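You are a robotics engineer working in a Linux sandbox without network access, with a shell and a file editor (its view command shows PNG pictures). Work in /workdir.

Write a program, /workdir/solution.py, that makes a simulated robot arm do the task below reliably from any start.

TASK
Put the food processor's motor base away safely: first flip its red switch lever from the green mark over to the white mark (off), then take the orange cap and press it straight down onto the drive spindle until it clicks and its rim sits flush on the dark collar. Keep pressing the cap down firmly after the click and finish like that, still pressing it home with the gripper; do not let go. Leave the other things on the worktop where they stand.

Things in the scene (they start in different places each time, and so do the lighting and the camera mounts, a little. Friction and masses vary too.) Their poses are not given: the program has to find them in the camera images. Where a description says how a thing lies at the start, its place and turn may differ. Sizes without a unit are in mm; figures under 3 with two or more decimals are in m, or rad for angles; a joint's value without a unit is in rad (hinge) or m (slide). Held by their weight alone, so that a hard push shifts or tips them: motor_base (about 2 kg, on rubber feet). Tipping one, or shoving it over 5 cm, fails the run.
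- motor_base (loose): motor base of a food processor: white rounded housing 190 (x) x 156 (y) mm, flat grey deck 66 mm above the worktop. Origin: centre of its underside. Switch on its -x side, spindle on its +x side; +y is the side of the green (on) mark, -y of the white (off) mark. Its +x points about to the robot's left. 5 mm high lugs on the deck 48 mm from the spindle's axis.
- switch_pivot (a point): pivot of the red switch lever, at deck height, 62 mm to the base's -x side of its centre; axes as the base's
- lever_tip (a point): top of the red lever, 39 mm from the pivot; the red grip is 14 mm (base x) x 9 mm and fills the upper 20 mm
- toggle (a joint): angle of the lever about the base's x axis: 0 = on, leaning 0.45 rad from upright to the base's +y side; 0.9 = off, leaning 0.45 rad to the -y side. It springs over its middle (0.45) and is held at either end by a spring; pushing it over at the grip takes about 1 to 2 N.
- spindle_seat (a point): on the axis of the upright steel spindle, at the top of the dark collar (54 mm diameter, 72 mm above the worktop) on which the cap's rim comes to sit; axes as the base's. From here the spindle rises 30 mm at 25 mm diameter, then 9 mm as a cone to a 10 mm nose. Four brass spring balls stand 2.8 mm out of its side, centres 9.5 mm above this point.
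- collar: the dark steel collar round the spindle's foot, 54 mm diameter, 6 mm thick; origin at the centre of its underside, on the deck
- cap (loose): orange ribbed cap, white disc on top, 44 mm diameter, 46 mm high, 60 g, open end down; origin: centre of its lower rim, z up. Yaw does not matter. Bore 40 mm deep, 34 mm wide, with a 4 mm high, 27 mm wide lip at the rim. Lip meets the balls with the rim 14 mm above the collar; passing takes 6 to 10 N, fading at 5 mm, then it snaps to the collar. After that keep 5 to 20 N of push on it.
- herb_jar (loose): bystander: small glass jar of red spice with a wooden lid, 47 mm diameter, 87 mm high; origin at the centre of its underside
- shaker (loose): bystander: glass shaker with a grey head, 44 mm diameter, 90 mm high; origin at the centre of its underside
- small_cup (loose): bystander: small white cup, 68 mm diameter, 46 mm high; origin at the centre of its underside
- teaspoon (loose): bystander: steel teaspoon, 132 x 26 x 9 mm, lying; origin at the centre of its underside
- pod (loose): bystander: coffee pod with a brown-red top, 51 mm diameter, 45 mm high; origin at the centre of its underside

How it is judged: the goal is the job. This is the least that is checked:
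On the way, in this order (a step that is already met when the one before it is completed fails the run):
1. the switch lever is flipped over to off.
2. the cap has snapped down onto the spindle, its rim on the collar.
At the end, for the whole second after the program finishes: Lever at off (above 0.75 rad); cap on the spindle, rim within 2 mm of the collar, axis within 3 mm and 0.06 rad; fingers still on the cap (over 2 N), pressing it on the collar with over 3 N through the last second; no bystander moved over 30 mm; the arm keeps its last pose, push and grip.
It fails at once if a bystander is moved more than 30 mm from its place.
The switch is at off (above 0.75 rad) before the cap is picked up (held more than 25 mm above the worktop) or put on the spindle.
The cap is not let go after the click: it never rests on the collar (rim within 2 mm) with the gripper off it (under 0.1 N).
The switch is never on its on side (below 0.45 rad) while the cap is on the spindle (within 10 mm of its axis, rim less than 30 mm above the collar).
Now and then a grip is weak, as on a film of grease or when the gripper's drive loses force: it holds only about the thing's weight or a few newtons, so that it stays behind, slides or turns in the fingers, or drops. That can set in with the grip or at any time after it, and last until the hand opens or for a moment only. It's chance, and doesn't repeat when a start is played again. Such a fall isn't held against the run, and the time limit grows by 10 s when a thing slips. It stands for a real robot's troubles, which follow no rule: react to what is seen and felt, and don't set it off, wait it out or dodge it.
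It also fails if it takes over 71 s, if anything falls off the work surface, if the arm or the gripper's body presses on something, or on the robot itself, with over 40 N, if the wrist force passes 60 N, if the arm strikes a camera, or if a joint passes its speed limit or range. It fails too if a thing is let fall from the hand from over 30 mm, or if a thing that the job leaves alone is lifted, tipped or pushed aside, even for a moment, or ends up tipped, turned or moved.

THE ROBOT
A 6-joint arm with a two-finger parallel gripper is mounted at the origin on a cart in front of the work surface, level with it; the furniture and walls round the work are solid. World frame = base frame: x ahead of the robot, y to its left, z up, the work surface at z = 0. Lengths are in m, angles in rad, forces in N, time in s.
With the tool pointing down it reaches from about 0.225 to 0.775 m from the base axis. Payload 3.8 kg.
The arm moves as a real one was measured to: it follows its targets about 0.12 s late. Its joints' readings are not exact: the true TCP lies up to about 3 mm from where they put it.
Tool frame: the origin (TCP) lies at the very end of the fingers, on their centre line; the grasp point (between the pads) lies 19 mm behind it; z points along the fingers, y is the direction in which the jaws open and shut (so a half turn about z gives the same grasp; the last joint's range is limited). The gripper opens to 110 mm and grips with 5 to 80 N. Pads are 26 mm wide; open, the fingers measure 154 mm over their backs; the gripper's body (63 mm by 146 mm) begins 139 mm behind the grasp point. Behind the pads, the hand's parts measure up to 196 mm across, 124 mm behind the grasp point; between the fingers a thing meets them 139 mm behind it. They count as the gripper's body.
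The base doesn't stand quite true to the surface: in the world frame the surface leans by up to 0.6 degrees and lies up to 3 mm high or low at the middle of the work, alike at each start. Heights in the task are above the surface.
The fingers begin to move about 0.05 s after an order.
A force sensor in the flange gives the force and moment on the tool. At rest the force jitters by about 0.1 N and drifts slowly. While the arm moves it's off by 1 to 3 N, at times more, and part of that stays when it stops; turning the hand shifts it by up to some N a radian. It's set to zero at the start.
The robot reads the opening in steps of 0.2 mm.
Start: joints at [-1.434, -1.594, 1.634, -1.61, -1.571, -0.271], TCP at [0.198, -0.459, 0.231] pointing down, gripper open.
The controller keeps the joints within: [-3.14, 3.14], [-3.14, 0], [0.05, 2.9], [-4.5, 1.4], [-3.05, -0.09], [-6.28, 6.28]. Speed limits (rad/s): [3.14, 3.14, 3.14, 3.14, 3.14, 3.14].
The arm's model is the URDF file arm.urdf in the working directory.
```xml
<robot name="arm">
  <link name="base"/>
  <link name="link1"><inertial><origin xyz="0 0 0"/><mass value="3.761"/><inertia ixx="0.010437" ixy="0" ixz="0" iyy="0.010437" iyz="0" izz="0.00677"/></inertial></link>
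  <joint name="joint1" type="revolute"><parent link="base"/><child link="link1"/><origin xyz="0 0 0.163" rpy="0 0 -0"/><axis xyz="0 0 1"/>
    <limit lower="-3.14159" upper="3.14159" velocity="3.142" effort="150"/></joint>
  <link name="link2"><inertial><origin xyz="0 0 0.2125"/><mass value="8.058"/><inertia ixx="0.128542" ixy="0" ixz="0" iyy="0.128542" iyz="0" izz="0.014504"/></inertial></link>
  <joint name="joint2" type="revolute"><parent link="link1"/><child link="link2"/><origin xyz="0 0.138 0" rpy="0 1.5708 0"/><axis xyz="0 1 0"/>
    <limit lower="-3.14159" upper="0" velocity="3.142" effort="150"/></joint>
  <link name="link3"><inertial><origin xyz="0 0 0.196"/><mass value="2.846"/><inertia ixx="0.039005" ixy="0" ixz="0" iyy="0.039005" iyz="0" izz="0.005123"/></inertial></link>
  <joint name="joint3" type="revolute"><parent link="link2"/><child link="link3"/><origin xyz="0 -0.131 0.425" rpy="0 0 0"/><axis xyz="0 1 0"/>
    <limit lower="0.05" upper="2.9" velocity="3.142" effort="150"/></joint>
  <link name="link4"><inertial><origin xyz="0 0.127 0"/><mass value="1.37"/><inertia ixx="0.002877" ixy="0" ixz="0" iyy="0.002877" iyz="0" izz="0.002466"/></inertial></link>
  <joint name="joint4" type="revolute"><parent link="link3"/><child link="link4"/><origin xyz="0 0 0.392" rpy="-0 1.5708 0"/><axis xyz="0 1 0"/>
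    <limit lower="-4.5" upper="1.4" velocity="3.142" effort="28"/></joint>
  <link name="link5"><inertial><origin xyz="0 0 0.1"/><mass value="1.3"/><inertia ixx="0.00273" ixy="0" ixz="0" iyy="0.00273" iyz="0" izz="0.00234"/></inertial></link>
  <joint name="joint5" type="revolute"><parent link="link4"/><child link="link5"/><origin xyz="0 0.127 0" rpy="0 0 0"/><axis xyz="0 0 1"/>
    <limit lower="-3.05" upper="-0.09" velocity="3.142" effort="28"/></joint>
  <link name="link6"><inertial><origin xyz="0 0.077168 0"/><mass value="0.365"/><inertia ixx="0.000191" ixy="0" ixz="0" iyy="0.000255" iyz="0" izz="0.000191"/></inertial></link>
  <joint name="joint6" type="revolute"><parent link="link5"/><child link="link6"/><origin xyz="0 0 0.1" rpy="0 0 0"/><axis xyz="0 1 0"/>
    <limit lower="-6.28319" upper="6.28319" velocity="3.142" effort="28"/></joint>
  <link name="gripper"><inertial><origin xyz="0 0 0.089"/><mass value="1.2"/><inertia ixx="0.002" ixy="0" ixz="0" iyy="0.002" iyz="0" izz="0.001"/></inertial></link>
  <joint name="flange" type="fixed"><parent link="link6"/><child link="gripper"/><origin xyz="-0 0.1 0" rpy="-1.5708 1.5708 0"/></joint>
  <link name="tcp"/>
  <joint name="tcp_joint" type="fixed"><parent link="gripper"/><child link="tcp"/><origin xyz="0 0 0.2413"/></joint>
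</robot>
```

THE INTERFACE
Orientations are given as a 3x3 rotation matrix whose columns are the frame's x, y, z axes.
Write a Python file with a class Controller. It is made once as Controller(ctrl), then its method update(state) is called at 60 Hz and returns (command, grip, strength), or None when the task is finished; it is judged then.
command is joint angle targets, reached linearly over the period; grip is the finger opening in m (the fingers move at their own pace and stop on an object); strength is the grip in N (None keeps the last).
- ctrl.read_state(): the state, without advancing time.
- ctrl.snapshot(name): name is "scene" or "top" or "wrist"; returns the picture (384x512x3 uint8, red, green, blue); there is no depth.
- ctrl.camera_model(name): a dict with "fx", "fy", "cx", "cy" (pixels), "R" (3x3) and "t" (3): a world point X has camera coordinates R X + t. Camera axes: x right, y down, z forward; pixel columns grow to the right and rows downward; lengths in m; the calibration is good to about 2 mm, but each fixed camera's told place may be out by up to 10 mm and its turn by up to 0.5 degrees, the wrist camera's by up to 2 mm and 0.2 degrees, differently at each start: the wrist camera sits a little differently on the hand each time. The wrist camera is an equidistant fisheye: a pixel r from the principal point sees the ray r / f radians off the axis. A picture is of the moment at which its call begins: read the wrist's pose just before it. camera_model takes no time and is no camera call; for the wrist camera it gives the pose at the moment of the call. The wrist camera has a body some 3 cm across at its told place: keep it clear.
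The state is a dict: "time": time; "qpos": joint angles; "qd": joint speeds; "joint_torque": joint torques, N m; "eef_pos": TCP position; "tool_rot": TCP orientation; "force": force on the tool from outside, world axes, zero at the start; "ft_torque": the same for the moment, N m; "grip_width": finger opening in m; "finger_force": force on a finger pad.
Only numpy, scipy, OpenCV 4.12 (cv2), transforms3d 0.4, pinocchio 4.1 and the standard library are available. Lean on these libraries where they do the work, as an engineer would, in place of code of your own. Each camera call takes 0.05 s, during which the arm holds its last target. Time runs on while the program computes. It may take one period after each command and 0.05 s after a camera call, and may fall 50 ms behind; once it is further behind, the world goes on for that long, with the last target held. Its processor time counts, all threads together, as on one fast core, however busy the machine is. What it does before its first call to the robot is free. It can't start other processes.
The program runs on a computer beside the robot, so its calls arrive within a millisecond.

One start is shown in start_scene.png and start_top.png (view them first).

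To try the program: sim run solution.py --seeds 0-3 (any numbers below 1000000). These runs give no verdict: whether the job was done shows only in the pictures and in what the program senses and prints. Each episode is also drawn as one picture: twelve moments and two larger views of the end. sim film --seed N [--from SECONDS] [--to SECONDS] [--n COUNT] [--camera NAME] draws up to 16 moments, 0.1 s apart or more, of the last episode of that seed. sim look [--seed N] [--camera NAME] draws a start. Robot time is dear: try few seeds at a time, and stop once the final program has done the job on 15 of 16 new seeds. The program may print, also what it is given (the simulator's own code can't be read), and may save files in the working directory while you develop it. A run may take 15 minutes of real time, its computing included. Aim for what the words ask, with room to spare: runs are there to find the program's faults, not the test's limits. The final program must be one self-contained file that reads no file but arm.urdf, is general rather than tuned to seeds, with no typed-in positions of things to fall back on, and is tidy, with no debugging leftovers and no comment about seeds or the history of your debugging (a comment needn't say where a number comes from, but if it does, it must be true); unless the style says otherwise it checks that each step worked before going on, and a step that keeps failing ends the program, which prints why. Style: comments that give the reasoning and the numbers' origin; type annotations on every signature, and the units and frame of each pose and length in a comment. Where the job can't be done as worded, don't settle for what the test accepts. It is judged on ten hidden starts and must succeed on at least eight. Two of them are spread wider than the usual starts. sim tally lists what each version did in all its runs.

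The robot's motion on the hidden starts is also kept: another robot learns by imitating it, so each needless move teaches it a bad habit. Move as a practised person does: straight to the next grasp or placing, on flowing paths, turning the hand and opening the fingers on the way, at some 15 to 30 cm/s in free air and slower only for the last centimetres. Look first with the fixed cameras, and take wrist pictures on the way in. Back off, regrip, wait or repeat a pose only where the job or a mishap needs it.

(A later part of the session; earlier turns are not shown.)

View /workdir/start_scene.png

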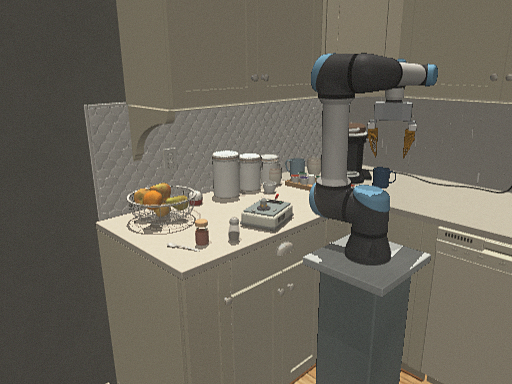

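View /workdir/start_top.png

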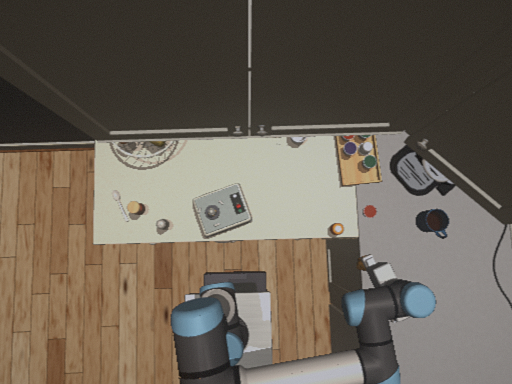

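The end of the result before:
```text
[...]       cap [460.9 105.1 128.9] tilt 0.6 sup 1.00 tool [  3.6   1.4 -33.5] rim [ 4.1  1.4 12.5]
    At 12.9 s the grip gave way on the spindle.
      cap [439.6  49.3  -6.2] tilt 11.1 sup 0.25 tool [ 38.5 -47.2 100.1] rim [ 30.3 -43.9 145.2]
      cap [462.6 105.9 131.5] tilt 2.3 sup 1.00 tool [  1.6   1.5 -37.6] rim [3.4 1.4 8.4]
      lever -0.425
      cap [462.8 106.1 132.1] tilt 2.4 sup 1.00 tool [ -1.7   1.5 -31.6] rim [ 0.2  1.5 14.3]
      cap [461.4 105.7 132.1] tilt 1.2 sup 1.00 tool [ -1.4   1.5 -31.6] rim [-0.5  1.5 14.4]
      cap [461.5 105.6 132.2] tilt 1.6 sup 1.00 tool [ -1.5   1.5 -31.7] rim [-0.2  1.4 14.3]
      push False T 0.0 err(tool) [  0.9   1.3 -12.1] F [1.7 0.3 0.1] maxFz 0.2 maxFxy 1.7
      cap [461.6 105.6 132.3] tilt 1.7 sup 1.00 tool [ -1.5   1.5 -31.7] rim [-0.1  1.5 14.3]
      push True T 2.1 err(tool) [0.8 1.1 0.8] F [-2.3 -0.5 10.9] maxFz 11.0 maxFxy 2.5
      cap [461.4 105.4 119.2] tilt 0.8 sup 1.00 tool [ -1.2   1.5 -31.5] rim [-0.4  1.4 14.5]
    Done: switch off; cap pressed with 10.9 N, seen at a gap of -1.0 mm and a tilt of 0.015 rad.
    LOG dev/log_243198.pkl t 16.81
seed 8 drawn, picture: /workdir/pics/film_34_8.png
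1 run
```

```bash
cd /workdir && ls && md5sum solution.py && sim run solution.py --seeds 400-403 | grep -v drawn
```

```bash
cd /workdir && cat solution.py | sed -n 1,560p
```

```bash
cd /workdir && cat solution.py | sed -n 561,1200p
```

```text
arm.urdf
dev
m.png
m2.png
pics
solution.py
start_scene.png
start_top.png
02b8869c626e4f596a61f3f9b1da539f  solution.py
seed 400: ran (13.1 s, 0.13 s of it while the program computed)
  peaks (forces smoothed over 0.04 s; joint_speed as a share of its limit): {'wrist_N': 11.22, 'joint_speed': 0.24}
  printed:
    Done: switch off; cap pressed with 11.4 N, seen at a gap of 0.2 mm and a tilt of 0.012 rad.
seed 401: ran (13.95 s, 0.1 s of it while the program computed)
  peaks (forces smoothed over 0.04 s; joint_speed as a share of its limit): {'wrist_N': 11.11, 'joint_speed': 0.21}
  printed:
    Done: switch off; cap pressed with 11.2 N, seen at a gap of -0.7 mm and a tilt of 0.014 rad.
seed 402: ran (13.57 s, 0.15 s of it while the program computed)
  peaks (forces smoothed over 0.04 s; joint_speed as a share of its limit): {'wrist_N': 10.89, 'joint_speed': 0.25}
  printed:
    Done: switch off; cap pressed with 11.2 N, seen at a gap of 0.2 mm and a tilt of 0.017 rad.
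seed 403: ran (13.01 s, 0.19 s of it while the program computed)
  peaks (forces smoothed over 0.04 s; joint_speed as a share of its limit): {'wrist_N': 11.9, 'joint_speed': 0.25}
  printed:
    Done: switch off; cap pressed with 11.5 N, seen at a gap of -1.3 mm and a tilt of 0.005 rad.
4 run
```

```text
"""Switch the food processor off, then press its cap onto the spindle and hold it there.

The top camera gives rough places (to 2 or 3 cm). Wrist pictures taken on the way in refine
them to about a millimetre, and the force sensor guides the cap down the spindle.

Units are m, rad, s and N. Points and poses are in the world frame unless a comment says
otherwise. Other frames: "base" is the motor base's (origin at the centre of its underside),
"tool" is the TCP's, and "cap" has its origin at the centre of the white disc, z out of the disc.
"""
from __future__ import annotations

from collections import deque
from dataclasses import dataclass
from typing import Any, Callable, Generator

import cv2
import numpy as np
import pinocchio as pin
from scipy.optimize import least_squares

cv2.setNumThreads(1)  # all threads' time is charged, so more of them gain nothing

Array = np.ndarray
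Edges = tuple[Array, Array]  # points on an outline (m) and the unit normals there
Steps = Generator[None, None, Any]  # a piece of behaviour; it yields once per control period

DT = 1 / 60  # s, control period
LAG = 0.12  # s, by which the arm trails its targets
BRAKING_TIME = 0.2  # s
UP = np.array([0.0, 0.0, 1.0])

# Shapes, m. From the task's description, except the spindle's x and the disc's radius, which
# were measured in wrist pictures.
BASE_HALF = (0.095, 0.078)  # of the housing, in the base's x and y
DECK_Z = 0.066
PIVOT = np.array([-0.062, 0.0, DECK_Z])  # base frame
SEAT = np.array([0.035, 0.0, 0.072])  # base frame, top of the collar
SPINDLE_HEIGHT = 0.039  # above the seat
CAP_HEIGHT = 0.046
CAP_RADIUS = 0.022
DISC_RADIUS = 0.0124
RIM = -CAP_HEIGHT * UP  # cap frame, centre of the open end

# The part of the worktop that is searched: its centre and half sizes in x and y, m.
WORK_CENTRE = np.array([0.53, 0.0, 0.0])
WORK_HALF = (0.24, 0.62)
FRONT_EDGE_X = 0.355  # m, the worktop's edge, from the top camera

# The wall cabinet's door knobs reach out to x = 0.60 m at the height of the wrist (triangulated
# with the fixed cameras), and the wrist's housing has a radius of about 0.04 m.
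WRIST_MAX_X = 0.55  # m
WRIST_TO_TCP = 0.341  # m, along the tool's axis (arm.urdf)
MAX_LEAN = 0.3  # rad

TRAVEL_Z = 0.14  # m, fingertips 3 cm over the spindle's nose, the tallest thing on the way
GRASP_DEPTH = 0.031  # m of cap between the pads; the tips stay 15 mm above its rim
OPENING = 0.062  # m, 9 mm of play on each side of the cap
GRIP = 60.0  # N, holds a 20 N push even at a friction coefficient of 0.2
PUSH = 12.0  # N, the middle of the 5 to 20 N that the task asks for
MAX_TILT = 0.045  # rad of the cap in the hand; the task allows 0.06 on the spindle
ATTEMPTS = 5


class Failure(Exception):
    """A step cannot be completed, and the program ends; the message says why."""


class Mishap(Exception):
    """The cap is not held as it should be, and has to be taken anew."""


# ---------------------------------------------------------------------------------- geometry

def heading(angle: float | Array) -> Array:
    """Level unit vector(s) at the given angle(s) (rad) from the x axis."""
    return np.stack([np.cos(angle), np.sin(angle), np.zeros_like(angle)], axis=-1)


def upright(point: Array, yaw: float = 0.0) -> pin.SE3:
    """The pose at a point (m) with z up, turned by yaw (rad)."""
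    return pin.SE3(pin.exp3(yaw * UP), np.array(point, float))


def yaw_of(pose: pin.SE3) -> float:
    """Heading of a pose's x axis, 0 to 2 pi rad."""
    return float(np.arctan2(pose.rotation[1, 0], pose.rotation[0, 0]) % (2 * np.pi))


def tilt_of(pose: pin.SE3) -> float:
    """Angle of a pose's z axis from the vertical, rad."""
    return float(np.arccos(np.clip(pose.rotation[2, 2], -1, 1)))


def place(pose: pin.SE3, points: Array) -> Array:
    """World coordinates (m) of points given in the pose's frame."""
    return points @ pose.rotation.T + pose.translation


def circle(centre: Array, radius: float, count: int) -> Edges:
    """A level circle (m) with outward normals."""
    normals = heading(np.arange(count) * 2 * np.pi / count)
    return centre + radius * normals, normals


def rectangle(centre: Array, half_x: float, half_y: float, per_side: int) -> Edges:
    """A level rectangle (m) with outward normals, less its corners, which may be rounded."""
    normals = np.repeat(heading(np.arange(4) * np.pi / 2), per_side, axis=0)
    along = np.tile(np.linspace(-0.85, 0.85, per_side), 4)[:, None] * np.cross(UP, normals)
    return centre + (normals + along) * [half_x, half_y, 0.0], normals


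def join(*parts: Edges) -> Edges:
    """Several outlines as one."""
    return np.vstack([p for p, _ in parts]), np.vstack([n for _, n in parts])


def over_base(base: pin.SE3, points: Array) -> Array:
    """Whether points (m) lie within the outline of the base, seen from above."""
    return np.all(np.abs(place(base.inverse(), points)[..., :2]) < BASE_HALF, axis=-1)


def lean_needed(yaw: float | Array, x: float) -> float | Array:
    """Lean of the hand (rad, see hand_rotation) that keeps the wrist off the wall cabinet,
    with the TCP at x (m) and the hand at this yaw (rad)."""
    excess = max(x - WRIST_MAX_X, 0.0) / WRIST_TO_TCP
    return np.arcsin(np.minimum(excess / np.maximum(-np.cos(yaw), 1e-6), 1.0))


def hand_rotation(yaw: float, lean: float) -> Array:
    """Tool orientation with the fingers down, its x axis heading at yaw and the wrist leaning
    that way by lean (rad). The wrist camera is on the opposite side."""
    return pin.rpy.rpyToMatrix(np.pi, lean, yaw)


def finger_room(point: Array, yaws: Array, obstacles: Array) -> Array:
    """For each yaw (rad), the gap (m) between the open fingers at a point (m) and the nearest
    obstacle (rows of x, y and radius, m). From above the fingers fill about 30 mm by 110 mm."""
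    offsets = (obstacles[:, :2] - point[:2]).T
    beyond_x = np.maximum(np.abs(heading(yaws)[:, :2] @ offsets) - 0.015, 0)
    beyond_y = np.maximum(np.abs(heading(yaws + np.pi / 2)[:, :2] @ offsets) - 0.055, 0)
    return (np.hypot(beyond_x, beyond_y) - obstacles[:, 2]).min(axis=1)


def grasp_attitude(cap: Array, obstacles: Array, preferred: float, far_x: float) -> Array:
    """Yaw and lean (rad) for gripping a cap at this point (m): the yaw nearest the preferred
    one that gives the fingers room, and lets the TCP go out as far as far_x (m)."""
    if lean_needed(np.pi, far_x) > MAX_LEAN:
        raise Failure("the cap cannot be handled this far under the wall cabinet")
    yaws = np.pi + np.radians(np.arange(-90, 91, 5))
    yaws = yaws[lean_needed(yaws, far_x) <= MAX_LEAN]
    room = np.minimum(finger_room(cap, yaws, obstacles), 0.025)  # more is worth no turning
    yaw = yaws[np.argmax(room - 0.004 * np.abs(yaws - preferred))]
    return np.array([yaw, lean_needed(yaw, far_x)])


def clear_spot(obstacles: Array) -> tuple[Array, float]:
    """The point (m) near the worktop's front edge where a hand that leans far over is clearest
    of the obstacles (rows of x, y and radius, m), and the yaw (rad) to lean towards."""
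    spots = np.array([[FRONT_EDGE_X + 0.06, y, 0.0] for y in np.arange(-0.38, 0.33, 0.02)])
    # Out over the edge and to the right; to the left it would fold against the forearm.
    yaws = np.radians(np.interp(spots[:, 1], [-0.2, 0.3], [225, 262]))
    behind = np.linspace(0, WRIST_TO_TCP, 12)  # m
    half_width = np.interp(behind, [0.05, 0.12], [0.055, 0.09])  # m, fingers, then body
    under_hand = spots[:, None] + behind[:, None] * heading(yaws)[:, None]
    gaps = np.linalg.norm(under_hand[:, :, None, :2] - obstacles[:, :2], axis=-1) - obstacles[:, 2]
    best = (gaps.min(axis=2) - half_width).min(axis=1).argmax()
    return spots[best], float(yaws[best])


# ------------------------------------------------------------------------------------ vision

class View:
    """One picture, with the poses that the camera and the hand had when it was taken."""

    def __init__(self, ctrl: Any, name: str) -> None:
        state, model = ctrl.read_state(), ctrl.camera_model(name)
        self.rgb = ctrl.snapshot(name).astype(np.float32)
        self.hand = pin.SE3(np.array(state["tool_rot"]), np.array(state["eef_pos"]))
        self.fisheye = name == "wrist"
        self.rot = np.array(model["R"])  # world to camera
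        self.origin = -self.rot.T @ model["t"]  # m
        self.focal = np.array([model["fx"], model["fy"]])  # pixels
        self.centre = np.array([model["cx"], model["cy"]])  # pixels

    def project(self, points: Array) -> Array:
        """Pixel column and row of points (m)."""
        local = (points - self.origin) @ self.rot.T
        if self.fisheye:
            off_axis = np.hypot(local[..., :1], local[..., 1:2]) + 1e-9
            scale = np.arctan2(off_axis, local[..., 2:]) / off_axis
        else:
            scale = 1 / local[..., 2:]
        return self.centre + self.focal * scale * local[..., :2]

    def sample(self, points: Array) -> Array:
        """Colours seen at a two-dimensional array of points (m); black outside the picture."""
        return cv2.remap(self.rgb, self.project(points).astype(np.float32), None, cv2.INTER_LINEAR)

    def plan(self, centre: Array, half: tuple[float, float], step: float) -> tuple[Array, Array]:
        """A true-to-scale map of the level plane round centre, with half sizes and step in m:
        its colours, and the point (m) of each cell. Rows run along x, columns along y."""
        x, y = np.meshgrid(*(np.arange(-h, h, step) for h in half), indexing="ij")
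        points = centre + np.stack([x, y, np.zeros_like(x)], axis=-1)
        return self.sample(points), points


def orangeness(rgb: Array) -> Array:
    """About 0.5 on the cap and 0 on grey. Being a ratio, it hardly changes in a shadow."""
    return (rgb[..., 0] - rgb[..., 2]) / (rgb[..., 0] + rgb[..., 2] + 20)


def redness(rgb: Array) -> Array:
    """About 0.5 on the lever's grip (less through a smudged lens), 0.1 on the cap, and 0 on
    the fingers and on grey."""
    return rgb @ [1.0, -2.0, 1.0] / (rgb[..., 0] + rgb[..., 1] + 20)


def rises(profiles: Array) -> Array:
    """The smoothed rise along each row, over the four samples that follow each column."""
    smooth = cv2.GaussianBlur(profiles, (7, 1), 1.5)
    return smooth[:, 4:] - smooth[:, :-4]


def brightness_rise(rgb: Array) -> Array:
    """Edge strength along rows of colours: the rise in brightness, as a share of its mean."""
    grey = rgb.mean(axis=2)
    return rises(grey) / (grey.mean(axis=1, keepdims=True) + 10)


def first_orange_rise(rgb: Array) -> Array:
    """Edge strength along rows of colours, up to where they first turn orange. What follows is
    shading on the cap, which can be the stronger edge."""
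    rise = rises(orangeness(rgb))
    clear = rise > np.maximum(0.35 * rise.max(axis=1, keepdims=True), 0.04)
    past_peak = np.cumsum(clear & (rise > np.roll(rise, -1, axis=1)), axis=1) > 0
    rise[:, 1:][past_peak[:, :-1]] = 0.0
    return rise


def base_edges() -> Edges:
    """The switch plate, white mark, collar and deck (m, base frame), with normals towards the
    brighter side. The sizes are those that they appear to have in wrist pictures."""
    plate = np.array([-0.0626, 0.0, DECK_Z + 0.001])
    mark, outward = circle(plate + [0.0, -0.0291, 0.001], 0.0062, 16)
    return join(rectangle(plate, 0.0182, 0.0383, 10), (mark, -outward),
                circle(SEAT - 0.002 * UP, 0.0273, 40), rectangle(DECK_Z * UP, 0.0833, 0.0663, 10))


BASE_EDGES = base_edges()


def fit_edges(view: View, edges: Edges, strength: Callable[[Array], Array], guess: pin.SE3,
              axis: Array, reaches: tuple[float, ...]) -> tuple[pin.SE3, float]:
    """Shift a pose, and turn it about a world axis, until its edges lie on those in the picture.

    The edges (m, in the pose's frame) are sought along their normals where strength peaks.
    There is one pass for each search distance in reaches (m). Returns the pose and the share of
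    the edge points that were seen within 1 mm of it.
    """
    model, normals = edges

    def moved(change: Array) -> pin.SE3:
        return pin.SE3(pin.exp3(change[3] * axis) @ guess.rotation, guess.translation + change[:3])

    def misses(change: Array, points: Array, planes: Array) -> Array:
        # In mm. The weak pull on height and turn only settles what the edges leave open.
        apart = ((place(moved(change), points) - view.origin) * planes).sum(axis=1)
        return 1000 * np.r_[apart, change[2:] * [0.05, 0.001]]

    change = np.zeros(4)
    for reach in reaches:
        pose = moved(change)
        points, across = place(pose, model), normals @ pose.rotation.T
        offsets = np.linspace(-reach, reach, 25)
        rise = strength(view.sample(points[:, None] + offsets[:, None] * across[:, None]))
        peak = rise.argmax(axis=1)
        found = (rise.max(axis=1) > 0.025) & (peak > 0) & (peak < rise.shape[1] - 1)
        if found.sum() < 10:
            return guess, 0.0
        # Each bit of edge seen spans a plane with the camera; its model point belongs in it.
        rays = points + offsets[peak + 2, None] * across - view.origin
        planes = np.cross(rays, np.cross(pose.rotation[:, 2], across))[found]
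        planes /= np.linalg.norm(planes, axis=1, keepdims=True)
        # The Cauchy loss sets aside the edges of shadows and of things in front.
        fit = least_squares(misses, change, args=(model[found], planes), loss="cauchy",
                            f_scale=150 * reach, x_scale=[0.001, 0.001, 0.003, 0.01], max_nfev=8)
        change = fit.x
    return moved(change), float(np.sum(np.abs(fit.fun[:-2]) < 1.0) / len(model))


def match_base(view: View, pivots: Array, yaws: Array, step: float) -> tuple[pin.SE3, float]:
    """Of all the base's poses with these lever pivots (m) and yaws (rad), the one whose edges
    agree best with the picture, mapped at step (m); and its score, 1 at most."""
    low, high = pivots.min(axis=0), pivots.max(axis=0)
    rgb, grid = view.plan((low + high) / 2, tuple((high - low)[:2] / 2 + 0.18), step)
    # Only the direction of the brightness slope counts, so light and shadow score alike.
    level = cv2.GaussianBlur(np.log(rgb.mean(axis=2) + 10), (0, 0), 0.8)
    slope = np.stack(np.gradient(level), axis=-1)
    slope /= np.linalg.norm(slope, axis=-1, keepdims=True) + 0.03
    cells = np.rint((pivots - grid[0, 0])[:, :2] / step).astype(int)
    points, normals = BASE_EDGES
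    scores = []
    for yaw in yaws:
        turn = pin.exp3(yaw * UP)[:2]
        at = cells[:, None] + np.rint((points - PIVOT) @ turn.T / step).astype(int)
        scores.append(np.einsum("spk,pk->s", slope[at[..., 0], at[..., 1]], normals @ turn.T))
    i, j = np.unravel_index(np.argmax(scores), (len(yaws), len(pivots)))
    return upright(pivots[j], yaws[i]) * upright(-PIVOT), float(scores[i][j] / len(points))


def find_base(top: View) -> pin.SE3:
    """The base's rough pose, tried wherever something dark lies next to something red."""
    rgb, grid = top.plan(WORK_CENTRE + DECK_Z * UP, WORK_HALF, 0.003)
    grey = rgb.mean(axis=2)
    near_red = cv2.dilate((redness(rgb) > 0.12).astype(np.uint8), np.ones((13, 13))) > 0
    pivots = grid[near_red & (cv2.blur(grey, (7, 7)) < 0.8 * np.median(grey))]
    if len(pivots) == 0:
        raise Failure("the red lever is not in the top picture")
    # Its x axis points about to the robot's left.
    pose, score = match_base(top, pivots, np.radians(np.arange(30, 151, 4)), 0.003)
    if score < 0.3:  # true matches score 0.6 to 0.8
        raise Failure("the motor base is not in the top picture")
    return pose


def refine_base(view: View, guess: pin.SE3, doubt: float) -> pin.SE3 | None:
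    """The base's pose from a wrist picture, if it is seen within doubt (m) of the guess."""
    pivots = view.plan(place(guess, PIVOT), (doubt, doubt), 0.002)[1].reshape(-1, 3)
    pose, _ = match_base(view, pivots, yaw_of(guess) + np.radians([-4, -2, 0, 2, 4]), 0.002)
    pose, support = fit_edges(view, BASE_EDGES, brightness_rise, pose, UP, (0.004, 0.002))
    return pose if support > 0.4 else None


def lever_lean(view: View, base: pin.SE3) -> float | None:
    """The lever's angle from upright (rad; +0.45 is on, -0.45 off), or None if it is hidden."""
    angles = np.linspace(-0.6, 0.6, 25)
    along = np.stack([np.zeros_like(angles), np.sin(angles), np.cos(angles)], axis=-1)
    grip = PIVOT + along[:, None] * np.linspace(0.021, 0.038, 8)[:, None]  # m, base frame
    red = redness(view.sample(place(base, grip))).mean(axis=1)
    return float(angles[red > 0.8 * red.max()].mean()) if red.max() > 0.12 else None


def match_cap(view: View, centre: Array, half: tuple[float, float], step: float) -> Array | None:
    """Centre (m) of the best orange ring with a pale middle on a map (see View.plan), if any."""
    rgb, grid = view.plan(centre, half, step)
    orange = cv2.GaussianBlur(orangeness(rgb), (0, 0), 0.002 / step)
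    ring = circle(np.zeros(3), (DISC_RADIUS + CAP_RADIUS) / 2, 12)[0][:, :2]
    around = [np.roll(orange, tuple(shift), (0, 1)) for shift in np.rint(ring / step).astype(int)]
    # The ring has to be orange all round, but for one sample. The cap scores 0.3 to 0.45.
    score = np.sort(around, axis=0)[1] - np.maximum(orange, 0.0)
    return grid.reshape(-1, 3)[score.argmax()] if score.max() > 0.12 else None


def refine_cap(view: View, guess: Array, doubt: float) -> pin.SE3 | None:
    """Pose of the standing cap from a wrist picture, if its top is within doubt (m) of the
    guess (m). The disc gives its place, and the near side of the rim its tilt to the camera."""
    top = match_cap(view, guess, (doubt + CAP_RADIUS,) * 2, 0.001)
    if top is None:
        return None
    to_camera = np.arctan2(*(view.origin - top)[1::-1])
    near_side = heading(to_camera + np.linspace(-0.7, 0.7, 12))
    edges = join(circle(np.zeros(3), DISC_RADIUS, 40), (RIM + CAP_RADIUS * near_side, -near_side))
    pose, support = fit_edges(view, edges, first_orange_rise, upright(top),
                              heading(to_camera + np.pi / 2), (0.008, 0.003, 0.002))
    return pose if support > 0.55 else None


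def fit_silhouette(view: View, outline: Array, lying: bool,
                   azimuth: float) -> tuple[pin.SE3, float]:
    """Fit the cap, lying with its axis near an azimuth (rad) or standing on end, to an outline
    (m) mapped on the level plane through its middle. Returns its pose and the misfit (m)."""
    middle = outline.mean(axis=0)
    # m, cap frame; the edge of its top is rounded
    hull = np.vstack([circle(z * UP, r, 24)[0] for z, r in
                      ((0.0, CAP_RADIUS - 0.003), (-0.004, CAP_RADIUS), (-CAP_HEIGHT, CAP_RADIUS))])
    directions = heading(np.radians(np.arange(0, 360, 15))).T

    def pose(change: Array) -> pin.SE3:
        turn = pin.rpy.rpyToMatrix(0.0, np.pi / 2 if lying else np.pi, azimuth + change[2])
        return pin.SE3(turn, middle + np.r_[change[:2], 0.0] - turn @ RIM / 2)

    def misses(change: Array) -> Array:
        # Convex shapes agree if they reach equally far in every direction.
        rays = place(pose(change), hull) - view.origin
        mapped = view.origin + rays * (middle[2] - view.origin[2]) / rays[:, 2:]
        return 1000 * ((mapped @ directions).max(axis=0) - (outline @ directions).max(axis=0))

    fit = least_squares(misses, np.zeros(3), x_scale=[0.001, 0.001, 0.05], max_nfev=12)
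    return pose(fit.x), float(np.sqrt(np.mean(fit.fun ** 2)) / 1000)


def find_fallen_cap(view: View, floors: Array) -> pin.SE3 | None:
    """Pose of the cap, by its outline, on its side or on one end on one of these floors
    (heights, m). Which end is which can only be told if the camera sees one of them."""
    fits = []
    for floor in floors:
        rgb, grid = view.plan(np.r_[view.origin[:2], floor + CAP_RADIUS], (0.25, 0.3), 0.001)
        hsv = cv2.cvtColor(rgb.astype(np.uint8), cv2.COLOR_RGB2HSV)
        hsv[grid[..., 0] < FRONT_EDGE_X - 0.02] = 0  # the wooden floor is orange too
        # The cap's hue is about 11 of 180, the fingers' 18 and the lever's 1. A smudge on the
        # lens pales it, hence the lower saturations.
        for saturation in (135, 100, 70):
            mask = cv2.inRange(hsv, (7, saturation, 40), (15, 255, 255))
            mask = cv2.morphologyEx(mask, cv2.MORPH_OPEN, np.ones((3, 3)))
            for contour in cv2.findContours(mask, cv2.RETR_EXTERNAL, cv2.CHAIN_APPROX_NONE)[0]:
                if 1200 < cv2.contourArea(cv2.convexHull(contour)) < 4000:  # mm^2
                    outline = grid[contour[:, 0, 1], contour[:, 0, 0]]
                    fits += [fit_silhouette(view, outline, True, k * np.pi / 4) for k in range(8)]
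                    fits.append(fit_silhouette(view, outline, False, 0.0))
    cap, misfit = min(fits, key=lambda fit: fit[1], default=(None, np.inf))
    if misfit > 0.002:
        return None
    # Its two ends have much the same outline; only the top has a pale middle.
    reversed_cap = cap * pin.SE3(np.diag([1.0, -1.0, -1.0]), RIM)
    near, far = sorted((cap, reversed_cap),
                       key=lambda end: np.linalg.norm(end.translation - view.origin))
    middle, body = orangeness(view.sample(np.array([
        place(near, circle(np.zeros(3), DISC_RADIUS / 3, 12)[0]),
        place(near, circle(RIM / 2, CAP_RADIUS * 0.8, 12)[0])])))
    return near if np.percentile(middle, 30) < 0.55 * np.median(body) else far


def find_bystanders(top: View) -> Array:
    """Tops (m) of the round things about 45 mm across, such as the jar and the shaker."""
    step = 0.003
    rgb, grid = top.plan(WORK_CENTRE + 0.08 * UP, WORK_HALF, step)
    slope = np.stack(np.gradient(np.log(rgb + 10), axis=(0, 1)), axis=-1)
    strongest = np.linalg.norm(slope, axis=-1).argmax(axis=2)[..., None, None]
    slope = np.take_along_axis(slope, strongest, axis=2)[:, :, 0]
    slope /= np.linalg.norm(slope, axis=-1, keepdims=True) + 0.03
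    score = np.zeros(rgb.shape[:2])
    points, normals = circle(np.zeros(3), 0.022, 16)
    for point, normal in zip(points[:, :2], normals[:, :2]):
        radial = cv2.dilate((slope @ normal) ** 2, np.ones((2, 2))) / len(points)
        score += np.roll(radial, tuple(np.rint(-point / step - 0.5).astype(int)), (0, 1))
    # A whole circle of edges passes this score; straight edges and most shadows do not.
    return grid[(score > 0.56) & (score >= cv2.dilate(score, np.ones((13, 13))))]


# ------------------------------------------------------------------------------------ motion

@dataclass
class Stroke:
    """A straight move that gathers and sheds its speed along half a cosine."""

    shift: Array  # of the hand's x, y, z (m), yaw and lean (rad)
    start: float  # s, on the arm's clock
    ramp: float  # s
    end: float  # s, on the arm's clock

    def progress(self, time: float) -> float:
        """The share of the move, 0 to 1, that is done at a time (s)."""
        def run_up(t: float) -> float:
            phase = np.pi * min(max(t / self.ramp, 0.0), 1.0)
            return self.ramp * (phase - np.sin(phase)) / (2 * np.pi) + max(t - self.ramp, 0.0)

        if time >= self.end:
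            return 1.0
        brake = self.end - self.ramp
        return (run_up(time - self.start) - run_up(time - brake)) / (brake - self.start)


class Arm:
    """The hand's commanded path, as a sum of strokes. Strokes that overlap in time round off
    corners, and let a correction from the camera flow into a move that is under way.

    A pose here is the TCP's x, y, z (m) and its attitude: yaw and lean (rad, see hand_rotation).
    Yaws are kept between 0 and 2 pi, so the last joint cannot wind up.
    """

    def __init__(self, joints: Array) -> None:
        self.model = pin.buildModelFromUrdf("arm.urdf")
        self.data = self.model.createData()
        self.tcp = self.model.getFrameId("tcp")
        self.joints = np.array(joints)  # rad
        pin.framesForwardKinematics(self.model, self.data, self.joints)
        start = self.data.oMf[self.tcp]
        self.origin = np.r_[start.translation, yaw_of(start), 0.0]  # the pose the strokes add to
        self.strokes: list[Stroke] = []
        self.clock = 0.0  # s

    def pose_at(self, time: float) -> Array:
        """The commanded pose at a time (s) on the arm's clock."""
        return self.origin + sum(stroke.progress(time) * stroke.shift for stroke in self.strokes)

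    @property
    def goal(self) -> Array:
        """Where the TCP will come to rest, m."""
        return self.pose_at(np.inf)[:3]

    @property
    def goal_rot(self) -> Array:
        """The orientation in which it will come to rest."""
        return hand_rotation(*self.pose_at(np.inf)[3:])

    @property
    def arrival(self) -> float:
        """When the commanded path comes to rest, s on the arm's clock."""
        return max([self.clock] + [stroke.end for stroke in self.strokes])

    def move(self, pos: Array, attitude: Array | None = None, speed: float = 0.28) -> Stroke:
        """Head for a position (m) and an attitude (rad), at up to speed (m/s) and 1 rad/s."""
        goal = self.pose_at(np.inf)
        shift = np.r_[pos, goal[3:] if attitude is None else attitude] - goal
        distance, angle = np.linalg.norm(shift[:3]), np.linalg.norm(shift[3:])
        # Ramps that average 0.6 m/s^2 and 3 rad/s^2.
        ramp = max(min(np.sqrt(distance / 0.6), speed / 0.6), np.sqrt(angle / 3))
        ramp = float(np.clip(ramp, 0.15, 0.45))
        duration = max(distance / speed, angle / 1.0, ramp) + ramp
        self.strokes.append(Stroke(shift, self.clock, ramp, self.clock + duration))
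        return self.strokes[-1]

    def move_over(self, point: Array, attitude: Array | None = None) -> Stroke:
        """Head for a point's x and y (m) and an attitude (rad), keeping the goal's height."""
        return self.move(np.r_[point[:2], self.goal[2]], attitude)

    def move_to_height(self, z: float, speed: float = 0.25) -> Stroke:
        """Head for a height (m) at up to speed (m/s), keeping the goal's x and y."""
        return self.move(np.r_[self.goal[:2], z], speed=speed)

    def glide(self, velocity: Array) -> None:
        """Add a velocity (m/s) for this period."""
        self.origin[:3] += velocity * DT

    def stopping_pose(self) -> Array:
        """The pose in which braking now would end."""
        now = self.pose_at(self.clock)
        return now + (now - self.pose_at(self.clock - DT)) / DT * BRAKING_TIME / 2

    def brake(self) -> None:
        """Give up the planned path, and stop on the second half of a stroke at this speed."""
        stop = self.stopping_pose()
        shift = 2 * (stop - self.pose_at(self.clock))
        self.origin = stop - shift
        self.strokes = [Stroke(shift, self.clock - BRAKING_TIME, BRAKING_TIME,
                               self.clock + BRAKING_TIME)]

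    def step(self) -> Array:
        """Advance by one period and return the joint targets (rad), by Newton's method."""
        self.clock += DT
        pose = self.pose_at(self.clock)
        if self.arrival <= self.clock:
            self.origin, self.strokes = pose, []
        target = pin.SE3(hand_rotation(*pose[3:]), pose[:3])
        for _ in range(2):
            pin.framesForwardKinematics(self.model, self.data, self.joints)
            error = pin.log6(self.data.oMf[self.tcp].actInv(target)).vector
            jacobian = pin.computeFrameJacobian(self.model, self.data, self.joints, self.tcp)
            self.joints = self.joints + np.linalg.solve(jacobian, error)
        return self.joints


# ----------------------------------------------------------------------------------- the job

class Controller:
    """Runs the job, written as one generator, a period at a time."""

    def __init__(self, ctrl: Any) -> None:
        self.ctrl = ctrl
        self.state = ctrl.read_state()
```

```text
        self.arm = Arm(self.state["qpos"])
        self.opening, self.strength = 0.11, 20.0  # m, N
        self.forces: deque[Array] = deque(maxlen=10)  # N, the latest readings
        self.tare = np.zeros(3)  # N, the reading with the hand touching nothing
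        self.base = pin.SE3.Identity()  # the motor base's pose, once it has been seen
        self.bystanders = np.zeros((0, 3))  # m
        self.held = pin.SE3.Identity()  # the cap's pose in the tool frame, once it is gripped
        self.carrying = False
        self.steps = self.job()

    def update(self, state: dict[str, Any]) -> tuple[Array, float, float] | None:
        """Joint targets (rad), finger opening (m) and grip (N), or None at the end."""
        self.state = state
        self.forces.append(np.array(state["force"]))
        try:
            next(self.steps)
        except StopIteration:
            return None
        except Failure as failure:
            print(f"Stopped: {failure}.")
            return None
        return self.arm.step(), self.opening, self.strength

    def job(self) -> Steps:
        """The whole task."""
        top = View(self.ctrl, "top")
        self.base = rough_base = find_base(top)
        cap = match_cap(top, WORK_CENTRE + CAP_HEIGHT * UP, WORK_HALF, 0.003)  # m, its top
        if cap is None:
            raise Failure("the cap is not in the top picture")
        round_things = find_bystanders(top)
        yield from self.switch_off()

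        # The top camera is out by much the same everywhere, and the base has shown by how much.
        top_error = rough_base.translation - self.base.translation  # m
        # Nearer than 55 mm there is only the cap itself and its shadow.
        apart = np.linalg.norm((round_things - cap)[:, :2], axis=1) > 0.055
        self.bystanders = round_things[apart & ~over_base(rough_base, round_things)] - top_error
        cap = free_spot = cap - top_error

        for _ in range(ATTEMPTS):
            try:
                cap = yield from self.take_cap(cap)
                if not self.on_spindle(cap):
                    yield from self.carry()
                yield from self.press_home()
                return
            except Mishap as mishap:
                print(f"At {self.state['time']:.1f} s {mishap}.")
                yield from self.let_go(free_spot)
                cap = yield from self.find_cap_again(free_spot)
        raise Failure(f"the cap was lost {ATTEMPTS} times")

    # Waiting, looking and feeling.

    def next_period(self) -> Steps:
        """Let one period pass, minding a carried cap."""
        yield
        if self.carrying and not self.cap_between_fingers():
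            raise Mishap("the cap slipped out of the fingers")
        # Over clear worktop a failing grip is best answered by putting the cap down at once.
        # Elsewhere the spindle is the next good place, and it is regripped there.
        if self.carrying and self.grip_is_weak() and self.clear_below(self.arm.stopping_pose()):
            raise Mishap("the grip went weak")

    def until(self, time: float) -> Steps:
        """Follow the path up to a time (s) on the arm's clock."""
        while self.arm.clock < time:
            yield from self.next_period()

    def settle(self) -> Steps:
        """Follow the path until the arm itself has arrived."""
        yield from self.until(self.arm.arrival + LAG)

    def look(self) -> Steps:
        """Take a wrist picture and return its View. The target is held for three periods
        meanwhile; making them up half before and half after keeps the arm's speed even."""
        self.arm.clock += 1.5 * DT
        yield
        view = View(self.ctrl, "wrist")
        self.arm.clock += 1.5 * DT
        return view

    def force(self) -> Array:
        """The contact force on the tool (N), smoothed over three periods."""
        return np.mean(list(self.forces)[-3:], axis=0) - self.tare

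    def cap_between_fingers(self) -> bool:
        """Whether the fingers stand on the cap; the full grip sinks them to 39 to 42 mm."""
        return 0.034 < self.state["grip_width"] < 0.05

    def grip_is_weak(self) -> bool:
        """Whether the pads have lost most of their force."""
        return self.state["finger_force"] < GRIP / 2

    def clear_below(self, pose: Array) -> bool:
        """Whether the hand could go down to the worktop from this pose (see Arm) and open."""
        room = finger_room(pose[:3], pose[3:4], self.obstacles(on_deck=False))[0]
        return bool(room > 0.0 and not over_base(self.base, pose[:3]))

    def see_base(self, view: View, doubt: float) -> bool:
        """Update the base's pose, if the picture shows it within doubt (m)."""
        base = refine_base(view, self.base, doubt)
        if base is not None:
            self.base = base
        return base is not None

    def see_held_cap(self, view: View, on_worktop: bool = False) -> bool:
        """Update the cap's pose in the hand, if the picture shows it there."""
        cap = refine_cap(view, (view.hand * self.held).translation, 0.012)
        if cap is None:
            return False
        held = view.hand.actInv(cap)  # tool frame
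        # The rim, which gives the tilt, is less plain to see than the disc. So a tilt is not
        # believed of a cap that stands on the worktop, or whose disc has kept its place.
        kept_place = np.hypot(*(held.translation - self.held.translation)[:2]) < 0.0008
        if tilt_of(cap) > MAX_TILT and (on_worktop or kept_place):
            held.rotation = self.held.rotation
        self.held = held
        return True

    def on_spindle(self, cap: Array) -> bool:
        """Whether a cap with its top at this point (m) has the spindle inside it."""
        offset = cap + RIM - place(self.base, SEAT)
        return bool(np.hypot(*offset[:2]) < 0.012 and offset[2] < 0.025)

    def seated_tcp(self) -> Array:
        """The TCP position (m) that puts the held cap's rim on the collar. Cap and base are
        seen by one camera at one orientation, so most of its mounting error cancels."""
        return place(self.base, SEAT) - self.arm.goal_rot @ place(self.held, RIM)

    # The switch.

    def switch_off(self) -> Steps:
        """Push the lever over with the side of the closed fingers, and see that it is off."""
        arm = self.arm
        self.opening = 0.0
        # TCP positions, m, base frame. The tips go 24 mm above the deck, level with the red
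        # grip, and their leading side is 13 mm ahead of the TCP. It starts 9 mm short of the
        # lever and ends 7 mm past where the lever springs over, 3 mm short of its far stop.
        before, after = PIVOT + [0.0, 0.043, 0.024], PIVOT + [0.0, 0.010, 0.024]

        def facing_lever() -> Array:
            yaw = yaw_of(self.base) + np.pi / 2  # the camera is then on the white mark's side
            return np.array([yaw, min(lean_needed(yaw, place(self.base, after)[0]), MAX_LEAN)])

        for attempt in range(ATTEMPTS):
            travel = arm.move(np.r_[place(self.base, before)[:2], TRAVEL_Z], facing_lever())
            yield from self.until(travel.end - 0.5)
            if not self.see_base((yield from self.look()), 0.03):
                yield from self.settle()
                if not self.see_base((yield from self.look()), 0.045):
                    raise Failure("the wrist camera does not find the motor base")
            aim = arm.move_over(place(self.base, before), facing_lever())
            yield from self.until(max(travel.end, aim.end) - 0.2)
            down = arm.move_to_height(place(self.base, before)[2])
            yield from self.until(down.start + 0.25)
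            self.see_base((yield from self.look()), 0.006)
            arm.move(place(self.base, before))
            yield from self.until(down.end - 0.12)
            push = arm.move(place(self.base, after - [0.0, 0.002 * attempt, 0.0]), speed=0.08)
            yield from self.until(push.end)
            up = arm.move_to_height(TRAVEL_Z)
            # Its 1 to 2 N are lost in the moving sensor's noise, so the camera has to tell.
            yield from self.until(up.start + 0.2)
            lean = lever_lean((yield from self.look()), self.base)
            if lean is None or lean > -0.2:
                yield from self.settle()
                lean = lever_lean((yield from self.look()), self.base)
            if lean is not None and lean <= -0.2:  # past the middle, its spring takes it to off
                yield from self.until(up.end - 0.3)
                return
            print("The lever is not at off; pushing it again.")
        raise Failure("the lever would not stay at off")

    # Fetching the cap.

    def obstacles(self, on_deck: bool) -> Array:
        """What the fingers could meet on the worktop or on the base's deck: rows of x, y and
        radius (m)."""
        if on_deck:
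            parts, radius = np.array([PIVOT - [0.0, 0.012, 0.0], SEAT]), 0.0125  # lever, spindle
        else:
            parts, radius = rectangle(np.zeros(3), *BASE_HALF, 15)[0], 0.0
        return np.vstack([np.c_[place(self.base, parts)[:, :2], np.full(len(parts), radius)],
                          np.c_[self.bystanders[:, :2], np.full(len(self.bystanders), 0.024)]])

    def grasp_tcp(self, cap: Array) -> Array:
        """The TCP position (m) that centres the pads on a cap with its top at this point (m)."""
        pad_to_tip = 0.019
        return cap - (GRASP_DEPTH - pad_to_tip) * UP + pad_to_tip * self.arm.goal_rot[:, 2]

    def rise(self) -> Steps:
        """Go up to the travelling height, and return when it is safe to start sideways."""
        if self.arm.goal[2] < TRAVEL_Z - 0.005:
            yield from self.until(self.arm.move_to_height(TRAVEL_Z).end - 0.15)

    def close_on_cap(self, strength: float = GRIP) -> Steps:
        """Close the fingers as the hand arrives, and wait for the grip (N) to build up."""
        yield from self.until(self.arm.arrival + 0.05)
        if self.opening > 2 * CAP_RADIUS:
            self.tare = np.mean(list(self.forces)[-4:], axis=0)
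        # Aiming well inside the cap makes the fingers close at once if it is lost.
        self.opening, self.strength = 0.03, strength
        deadline = self.arm.clock + 0.5
        while self.state["finger_force"] < 0.8 * strength and self.arm.clock < deadline:
            yield

    def release(self) -> Steps:
        """Open the fingers clear of the cap."""
        self.carrying, self.opening = False, OPENING
        yield from self.until(self.arm.clock + 0.3)

    def take_cap(self, cap: Array) -> Steps:
        """Grip the standing cap, with its top near this point (m), from above, and check the
        grip by feel and by sight. Returns the point where its top was found."""
        arm = self.arm
        self.opening = OPENING
        within_reach = np.hypot(*(cap - arm.goal)[:2]) < 0.012 and arm.goal[2] < cap[2]
        if not within_reach:
            cap = yield from self.approach_cap(cap)
        if self.on_spindle(cap):
            yield from self.straighten_cap(cap)
        else:
            arm.move(self.grasp_tcp(cap), speed=0.2)
        yield from self.close_on_cap()
        self.held = pin.SE3(arm.goal_rot, arm.goal).actInv(upright(cap))
        view = yield from self.look()
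        if not (self.cap_between_fingers() and self.see_held_cap(view, cap[2] < DECK_Z)):
            raise Mishap("the fingers missed the cap")
        return cap

    def straighten_cap(self, cap: Array) -> Steps:
        """Loose on the spindle, the cap (m, its top) flops by about 0.1 rad. Closing round the
        spindle's axis rights it across the jaws; along them it is drawn upright in a light grip."""
        arm = self.arm
        cap = np.r_[place(self.base, SEAT)[:2], cap[2]]
        arm.move(self.grasp_tcp(cap), speed=0.2)
        yield from self.close_on_cap(5.0)
        for _ in range(3):
            seen = refine_cap((yield from self.look()), cap, 0.012)
            if seen is None or tilt_of(seen) < MAX_TILT / 2:
                return
            pad_height = CAP_HEIGHT - GRASP_DEPTH / 2  # m, above the lip that it pivots on
            arm.move_over(arm.goal - pad_height * seen.rotation[:, 2])
            yield from self.settle()

    def approach_cap(self, cap: Array) -> Steps:
        """Come down on the cap, with its top near this point (m), looking at it on the way.
        Returns the point where its top was found, while the hand is still descending."""
        arm = self.arm
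        yield from self.rise()
        # The hand keeps this orientation all the way onto the spindle.
        far_x = max(cap[0], place(self.base, SEAT)[0])  # m
        attitude = grasp_attitude(cap, self.obstacles(on_deck=cap[2] > DECK_Z),
                                  yaw_of(self.base) + np.pi / 2, far_x)
        travel = arm.move_over(cap, attitude)
        for moment in (travel.end - 0.5, travel.end - 0.2, travel.end + LAG):
            yield from self.until(moment)  # a finger may hide the cap for part of the way
            seen = refine_cap((yield from self.look()), cap, 0.03)
            if seen is not None:
                break
        else:
            raise Mishap("the cap is not where it was expected")
        cap = seen.translation
        arm.move_over(self.grasp_tcp(cap))
        yield from self.until(arm.arrival - 0.3)
        down = arm.move_to_height(self.grasp_tcp(cap)[2], 0.2)
        yield from self.until((down.start + down.end) / 2 - 0.1)
        seen = refine_cap((yield from self.look()), cap, 0.008)
        return cap if seen is None else seen.translation

    def check_carried_cap(self, view: View) -> None:
        """Make sure that the cap hangs straight, and deep enough in the hand to be pressed."""
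        if (not self.see_held_cap(view) or tilt_of(view.hand * self.held) > MAX_TILT
                or -self.held.translation[2] < GRASP_DEPTH / 2):
            raise Mishap("the cap has shifted in the fingers")

    def carry(self) -> Steps:
        """Lift the cap and bring it over the spindle, its rim 15 mm above the nose."""
        arm = self.arm
        hover = (SPINDLE_HEIGHT + 0.015) * UP  # m, of the rim above the seat
        self.carrying = True
        up = arm.move_to_height((self.seated_tcp() + hover)[2])
        # By the time it has moved 1 cm sideways, the rim is above the jar and the shaker.
        yield from self.until(up.end - 0.42)
        self.check_carried_cap((yield from self.look()))
        travel = arm.move(self.seated_tcp() + hover)
        for moment in (travel.end - 0.6, travel.end - 0.12):
            yield from self.until(moment)
            view = yield from self.look()
            self.check_carried_cap(view)
            self.see_base(view, 0.008)
            arm.move(self.seated_tcp() + hover)

    # Pressing it home.

    def press_home(self) -> Steps:
        """Press the cap on until both the force and the camera say that it is seated."""
        self.carrying = True
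        # It is checked once more just above the balls, while it may still be let go.
        stop = checkpoint = 0.020  # m, of the rim above the collar
        top_in_hand = self.held.translation[2]  # m, tool frame
        for _ in range(2 * ATTEMPTS):
            firm = yield from self.push_down(stop)
            view = yield from self.look()
            self.see_held_cap(view)
            cap = view.hand * self.held
            gap = (place(cap, RIM) - place(self.base, SEAT))[2]  # m; about 13 mm on the balls
            straight = tilt_of(cap) < MAX_TILT
            if firm and straight and gap < 0.005 and self.force()[2] > PUSH - 3.0:
                print(f"Done: switch off; cap pressed with {self.force()[2]:.1f} N, seen at a gap "
                      f"of {1000 * gap:.1f} mm and a tilt of {tilt_of(cap):.3f} rad.")
                return
            pushed_up = self.held.translation[2] < top_in_hand - 0.005
            if pushed_up or not straight or self.grip_is_weak():
                if gap > 0.008:  # it has not clicked
                    raise Mishap("the grip gave way on the spindle")
                print(f"At {self.state['time']:.1f} s the grip gave way after the click.")
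                yield from self.regrip_in_touch(self.grasp_tcp(cap.translation)[2])
                top_in_hand = self.held.translation[2]
            # The collar may lie lower than it looks, so each push may go 6 mm beyond the last.
            stop = checkpoint if gap > checkpoint + 0.008 else min(gap, 0.0) - 0.006
        raise Failure("the cap would not go home on the spindle")

    def push_down(self, stop: float) -> Steps:
        """Lower the cap, yielding sideways to the spindle. Returns True once it bears PUSH at
        the collar's height. Returns False if the grip gives way, or if the rim, supposing that
        it keeps its place in the hand, gets down to stop (m above the collar)."""
        arm = self.arm
        seated_z, collar_z = self.seated_tcp()[2], place(self.base, SEAT)[2]  # m
        clicked = arm.goal[2] - seated_z < 0.006  # where the balls have stopped resisting
        speed, peak, peak_z = 0.0, 0.0, 0.0  # m/s; N, the balls' resistance; m, TCP height then
        steady = weak = 0  # periods in a row
        while steady < 10:
            z = arm.pose_at(arm.clock)[2]  # m, of the fingertips, which must stay off the collar
            height = z - seated_z  # m, of the rim above the collar; good to about 3 mm
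            if height > 0.036:  # still clear of the cone
                self.tare = np.mean(self.forces, axis=0)
            force = self.force() if height <= 0.036 else np.zeros(3)
            if height < 0.018 and force[2] > peak:
                peak, peak_z = force[2], self.state["eef_pos"][2]
            # The click is a surer sign than the height that the collar is near: that was found
            # 8.5 to 10.5 mm below the peak.
            clicked = clicked or (peak > 5.0 and force[2] < peak - 4.0 and z < peak_z - 0.006)
            # A grip that came back may have left the cap anywhere in the hand. One that stays
            # weak can still lower it onto the spindle, but cannot press it.
            came_back = weak > 0 and not self.grip_is_weak()
            weak = weak + 1 if self.grip_is_weak() else 0
            missed_balls = not clicked and height < 0.004 and peak < 5.0  # they take 6 N or more
            gave_way = came_back or missed_balls or (weak > 10 and height < 0.018)
            if gave_way or height < stop or z < collar_z + 0.004:
                return False

            if not clicked and height > 0.0:
                # Slow where the cone and the balls are met, and slower as they resist. The
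                # cone should take next to no force, the balls up to 10 N.
                limit = np.interp(height, [0.002, 0.007, 0.014, 0.018, 0.026, 0.028, 0.034, 0.044],
                                  [0.008, 0.018, 0.018, 0.03, 0.03, 0.018, 0.018, 0.07])  # m/s
                wanted = limit * (1 - force[2] / (10.0 if height > 0.022 else 24.0))
                speed = min(max(wanted, 0.001), limit, speed + 0.5 * DT)
                if force[2] > 30.0:
                    raise Mishap("the cap jams on the spindle")
            else:
                # Arm and pads were measured to give way by 1 mm for 15 to 20 N. At 0.3 mm/s
                # per N the force then settles without swinging, in spite of the arm's lag.
                speed = 0.0003 * (PUSH - force[2])
                steady = steady + 1 if abs(force[2] - PUSH) < 2.0 else 0
            sideways = force[:2] - np.clip(force[:2], -1.0, 1.0)  # N beyond the sensor's noise
            arm.glide(np.r_[0.0005 * sideways, -speed])
            yield from self.next_period()
        return True

    def regrip_in_touch(self, z: float) -> Steps:
        """Renew the grip on the clicked cap, with the TCP at height z (m), without letting go:
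        the hand shifts as it opens, so that one finger stays leaning on the cap's side."""
        arm = self.arm
        side = arm.goal_rot[:, 1]
        self.carrying = False
        shut, wide = 0.040, 0.054  # m

        def follow(opening: float, duration: float, lean: float) -> Steps:
            # Go to an opening (m) in a duration (s), leaning on the cap with lean (N).
            periods = round(duration / DT)
            for width in np.linspace(self.opening, opening, periods + 1)[1:]:
                parted = max(width, 2 * CAP_RADIUS) - max(self.opening, 2 * CAP_RADIUS)
                self.opening = width
                arm.glide(side * (parted / 2 / DT + 0.0008 * (lean + self.force() @ side)))
                yield

        # 4 N keeps the contact through the fingers' lag, and is far from shifting the base.
        self.opening = shut
        yield from follow(shut, 0.7, 4.0)
        yield from follow(wide, 1.0, 4.0)
        up = arm.move_to_height(z, 0.02)
        self.held = pin.SE3(np.eye(3), -arm.goal_rot.T @ up.shift[:3]) * self.held
        yield from follow(wide, up.end - up.start, 4.0)
        yield from follow(shut, 1.0, 4.0)
        self.opening = 0.03
        yield from follow(0.03, 0.3, 0.0)
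        self.see_held_cap((yield from self.look()))

    # After a mishap.

    def let_go(self, free_spot: Array) -> Steps:
        """Stop and open the hand. A cap that would fall is first stood on the worktop: straight
        below if that is clear, else on the free spot (m, its top when standing there)."""
        arm = self.arm
        self.carrying = False
        arm.brake()
        aloft = not self.on_spindle(arm.goal + arm.goal_rot @ self.held.translation)
        stand = self.grasp_tcp(free_spot)  # m, TCP
        if aloft and self.cap_between_fingers() and not self.clear_below(arm.stopping_pose()):
            arm.move_to_height(TRAVEL_Z + 0.025)  # it may hang that much lower than it should
            yield from self.until(arm.arrival - 0.2)
            arm.move_over(stand)
            while arm.clock < arm.arrival and self.cap_between_fingers():
                yield
            arm.brake()
        if aloft and self.cap_between_fingers():
            # It may have slid by most of the grasp's depth, so the rest is done by feel.
            arm.move_to_height(min(arm.goal[2], stand[2] + GRASP_DEPTH))
            yield from self.touch_down(stand[2])
        yield from self.release()
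        yield from self.settle()

    def touch_down(self, lowest: float) -> Steps:
        """From the end of the path, sink until the cap touches, or the TCP to a height (m)."""
        yield from self.settle()
        self.tare = np.mean(list(self.forces)[-4:], axis=0)
        while self.force()[2] < 2.5 and self.arm.goal[2] > lowest and self.cap_between_fingers():
            self.arm.glide(-0.012 * UP)
            yield

    def find_cap_again(self, free_spot: Array) -> Steps:
        """Find the cap and, if it has toppled, stand it up again. Returns its top (m)."""
        for _ in range(ATTEMPTS):
            cap = yield from self.look_round(free_spot)
            if tilt_of(cap) < np.pi / 4:
                return cap.translation
            print("The cap has toppled; standing it up.")
            yield from self.stand_cap_up(cap)
        raise Failure("the cap could not be stood up")

    def spot_cap(self, view: View) -> pin.SE3 | None:
        """The cap's pose, however it has landed on the worktop or the base, if it is in view."""
        floors = self.base.translation[2] + np.array([0.0, DECK_Z, SEAT[2] + 0.013])  # m
        for z in floors + CAP_HEIGHT:
            rough = match_cap(view, np.r_[view.origin[:2], z], (0.25, 0.3), 0.002)
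            cap = None if rough is None else refine_cap(view, rough, 0.005)
            if cap is not None and abs(cap.translation[2] - z) < 0.02:
                return cap
        return find_fallen_cap(view, floors[:2])

    def look_round(self, free_spot: Array) -> Steps:
        """Look for the cap from where the hand is, then from a little nearer the robot, where
        the fingers hide less, over this place, the free spot (m) and the base's two sides."""
        arm = self.arm
        beside = [place(self.base, np.array([x, 0.0, 0.0])) for x in (0.13, -0.13)]  # m
        for vantage in (None, arm.goal, free_spot, *beside):
            if vantage is not None:
                yield from self.rise()
                x = np.clip(vantage[0] - 0.06, FRONT_EDGE_X - 0.03, WRIST_MAX_X)
                arm.move_over(np.array([x, vantage[1]]), np.array([np.pi, 0.0]))
                yield from self.settle()
            view = yield from self.look()
            cap = self.spot_cap(view)
            if cap is not None:
                if (lever_lean(view, self.base) or 0.0) > 0.2:  # the falling cap hit the lever
                    yield from self.rise()
                    yield from self.switch_off()
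                return cap
        raise Failure("the cap is nowhere to be seen")

    def toppled_grasp(self, cap: pin.SE3) -> tuple[Array, bool]:
        """The attitude (rad) for gripping a toppled cap, and whether that grasp can tip it up.
        Close to an obstacle or to the cabinet it may only be good for moving it into the open."""
        middle = place(cap, RIM / 2)
        obstacles = self.obstacles(on_deck=middle[2] > DECK_Z)
        if tilt_of(cap) > 0.75 * np.pi:
            attitude = grasp_attitude(middle, obstacles, np.pi, middle[0])
            return attitude, bool(attitude[1] == 0.0)
        # First choice: across its axis with the camera over its top, which leaning then raises.
        towards_rim = np.arctan2(-cap.rotation[1, 2], -cap.rotation[0, 2])
        yaws = (towards_rim + np.arange(4) * np.pi / 2) % (2 * np.pi)
        leans = lean_needed(yaws, middle[0])
        if leans.min() > MAX_LEAN:
            raise Failure("the cap has rolled too far under the wall cabinet")
        room = np.minimum(finger_room(middle, yaws, obstacles), 0.001)  # m; any room will do
        best = np.argmax(np.where(leans <= MAX_LEAN, room, -np.inf))
        return np.array([yaws[best], leans[best]]), bool(best == 0 and leans[best] == 0.0)

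    def stand_cap_up(self, cap: pin.SE3) -> Steps:
        """Take a toppled cap to a clear spot and tip it through nearly a quarter turn, from
        where it falls onto its next face: from its side upright, from its top onto its side."""
        arm = self.arm
        self.opening = OPENING
        yield from self.rise()
        # From above it the camera sees one end, and so whether the hand is the right way round.
        attitude, can_tip = self.toppled_grasp(cap)
        middle = place(cap, RIM / 2)  # m
        for _ in range(3):
            arm.move_over(middle, attitude)
            yield from self.settle()
            cap = self.spot_cap((yield from self.look()))
            if cap is None or tilt_of(cap) < np.pi / 4:
                return
            attitude, can_tip = self.toppled_grasp(cap)
            middle = place(cap, RIM / 2)
            if (abs(attitude[0] - arm.pose_at(np.inf)[3]) < 0.3
                    and np.hypot(*(middle - arm.goal)[:2]) < 0.015):
                break
        depth = 0.013  # m, of the fingertips beyond its middle, and so 9 mm above its floor
        grasp = middle + depth * hand_rotation(*attitude)[:, 2]  # m, TCP
        yield from self.until(arm.move_over(grasp, attitude).end - 0.2)
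        arm.move_to_height(grasp[2], 0.15)
        yield from self.close_on_cap()
        if not self.cap_between_fingers():
            yield from self.release()
            return

        spot, yaw = clear_spot(self.obstacles(on_deck=False))
        # 1.2 rad leaves it 0.37 rad from its new face, and it balances on its edge near 0.75.
        tip = 1.2 if can_tip else 0.0
        lean = attitude[1] + tip
        half_height = CAP_RADIUS * np.cos(tip) + CAP_HEIGHT / 2 * np.sin(tip)  # m
        stand = (spot + (self.base.translation[2] + half_height) * UP
                 + depth * hand_rotation(yaw, lean)[:, 2])  # m, TCP
        yield from self.rise()
        yield from self.until(arm.move_over(stand, np.array([yaw, attitude[1]])).end - 0.4)
        yield from self.until(arm.move_over(stand, np.array([yaw, lean])).end - 0.7)
        arm.move_to_height(stand[2] + 0.008, 0.15)
        yield from self.touch_down(stand[2] - 0.006)
        yield from self.release()
        yield from self.rise()
        arm.move_over(spot - [0.03, 0.0, 0.0], np.array([np.pi, 0.0]))
        yield from self.settle()
```

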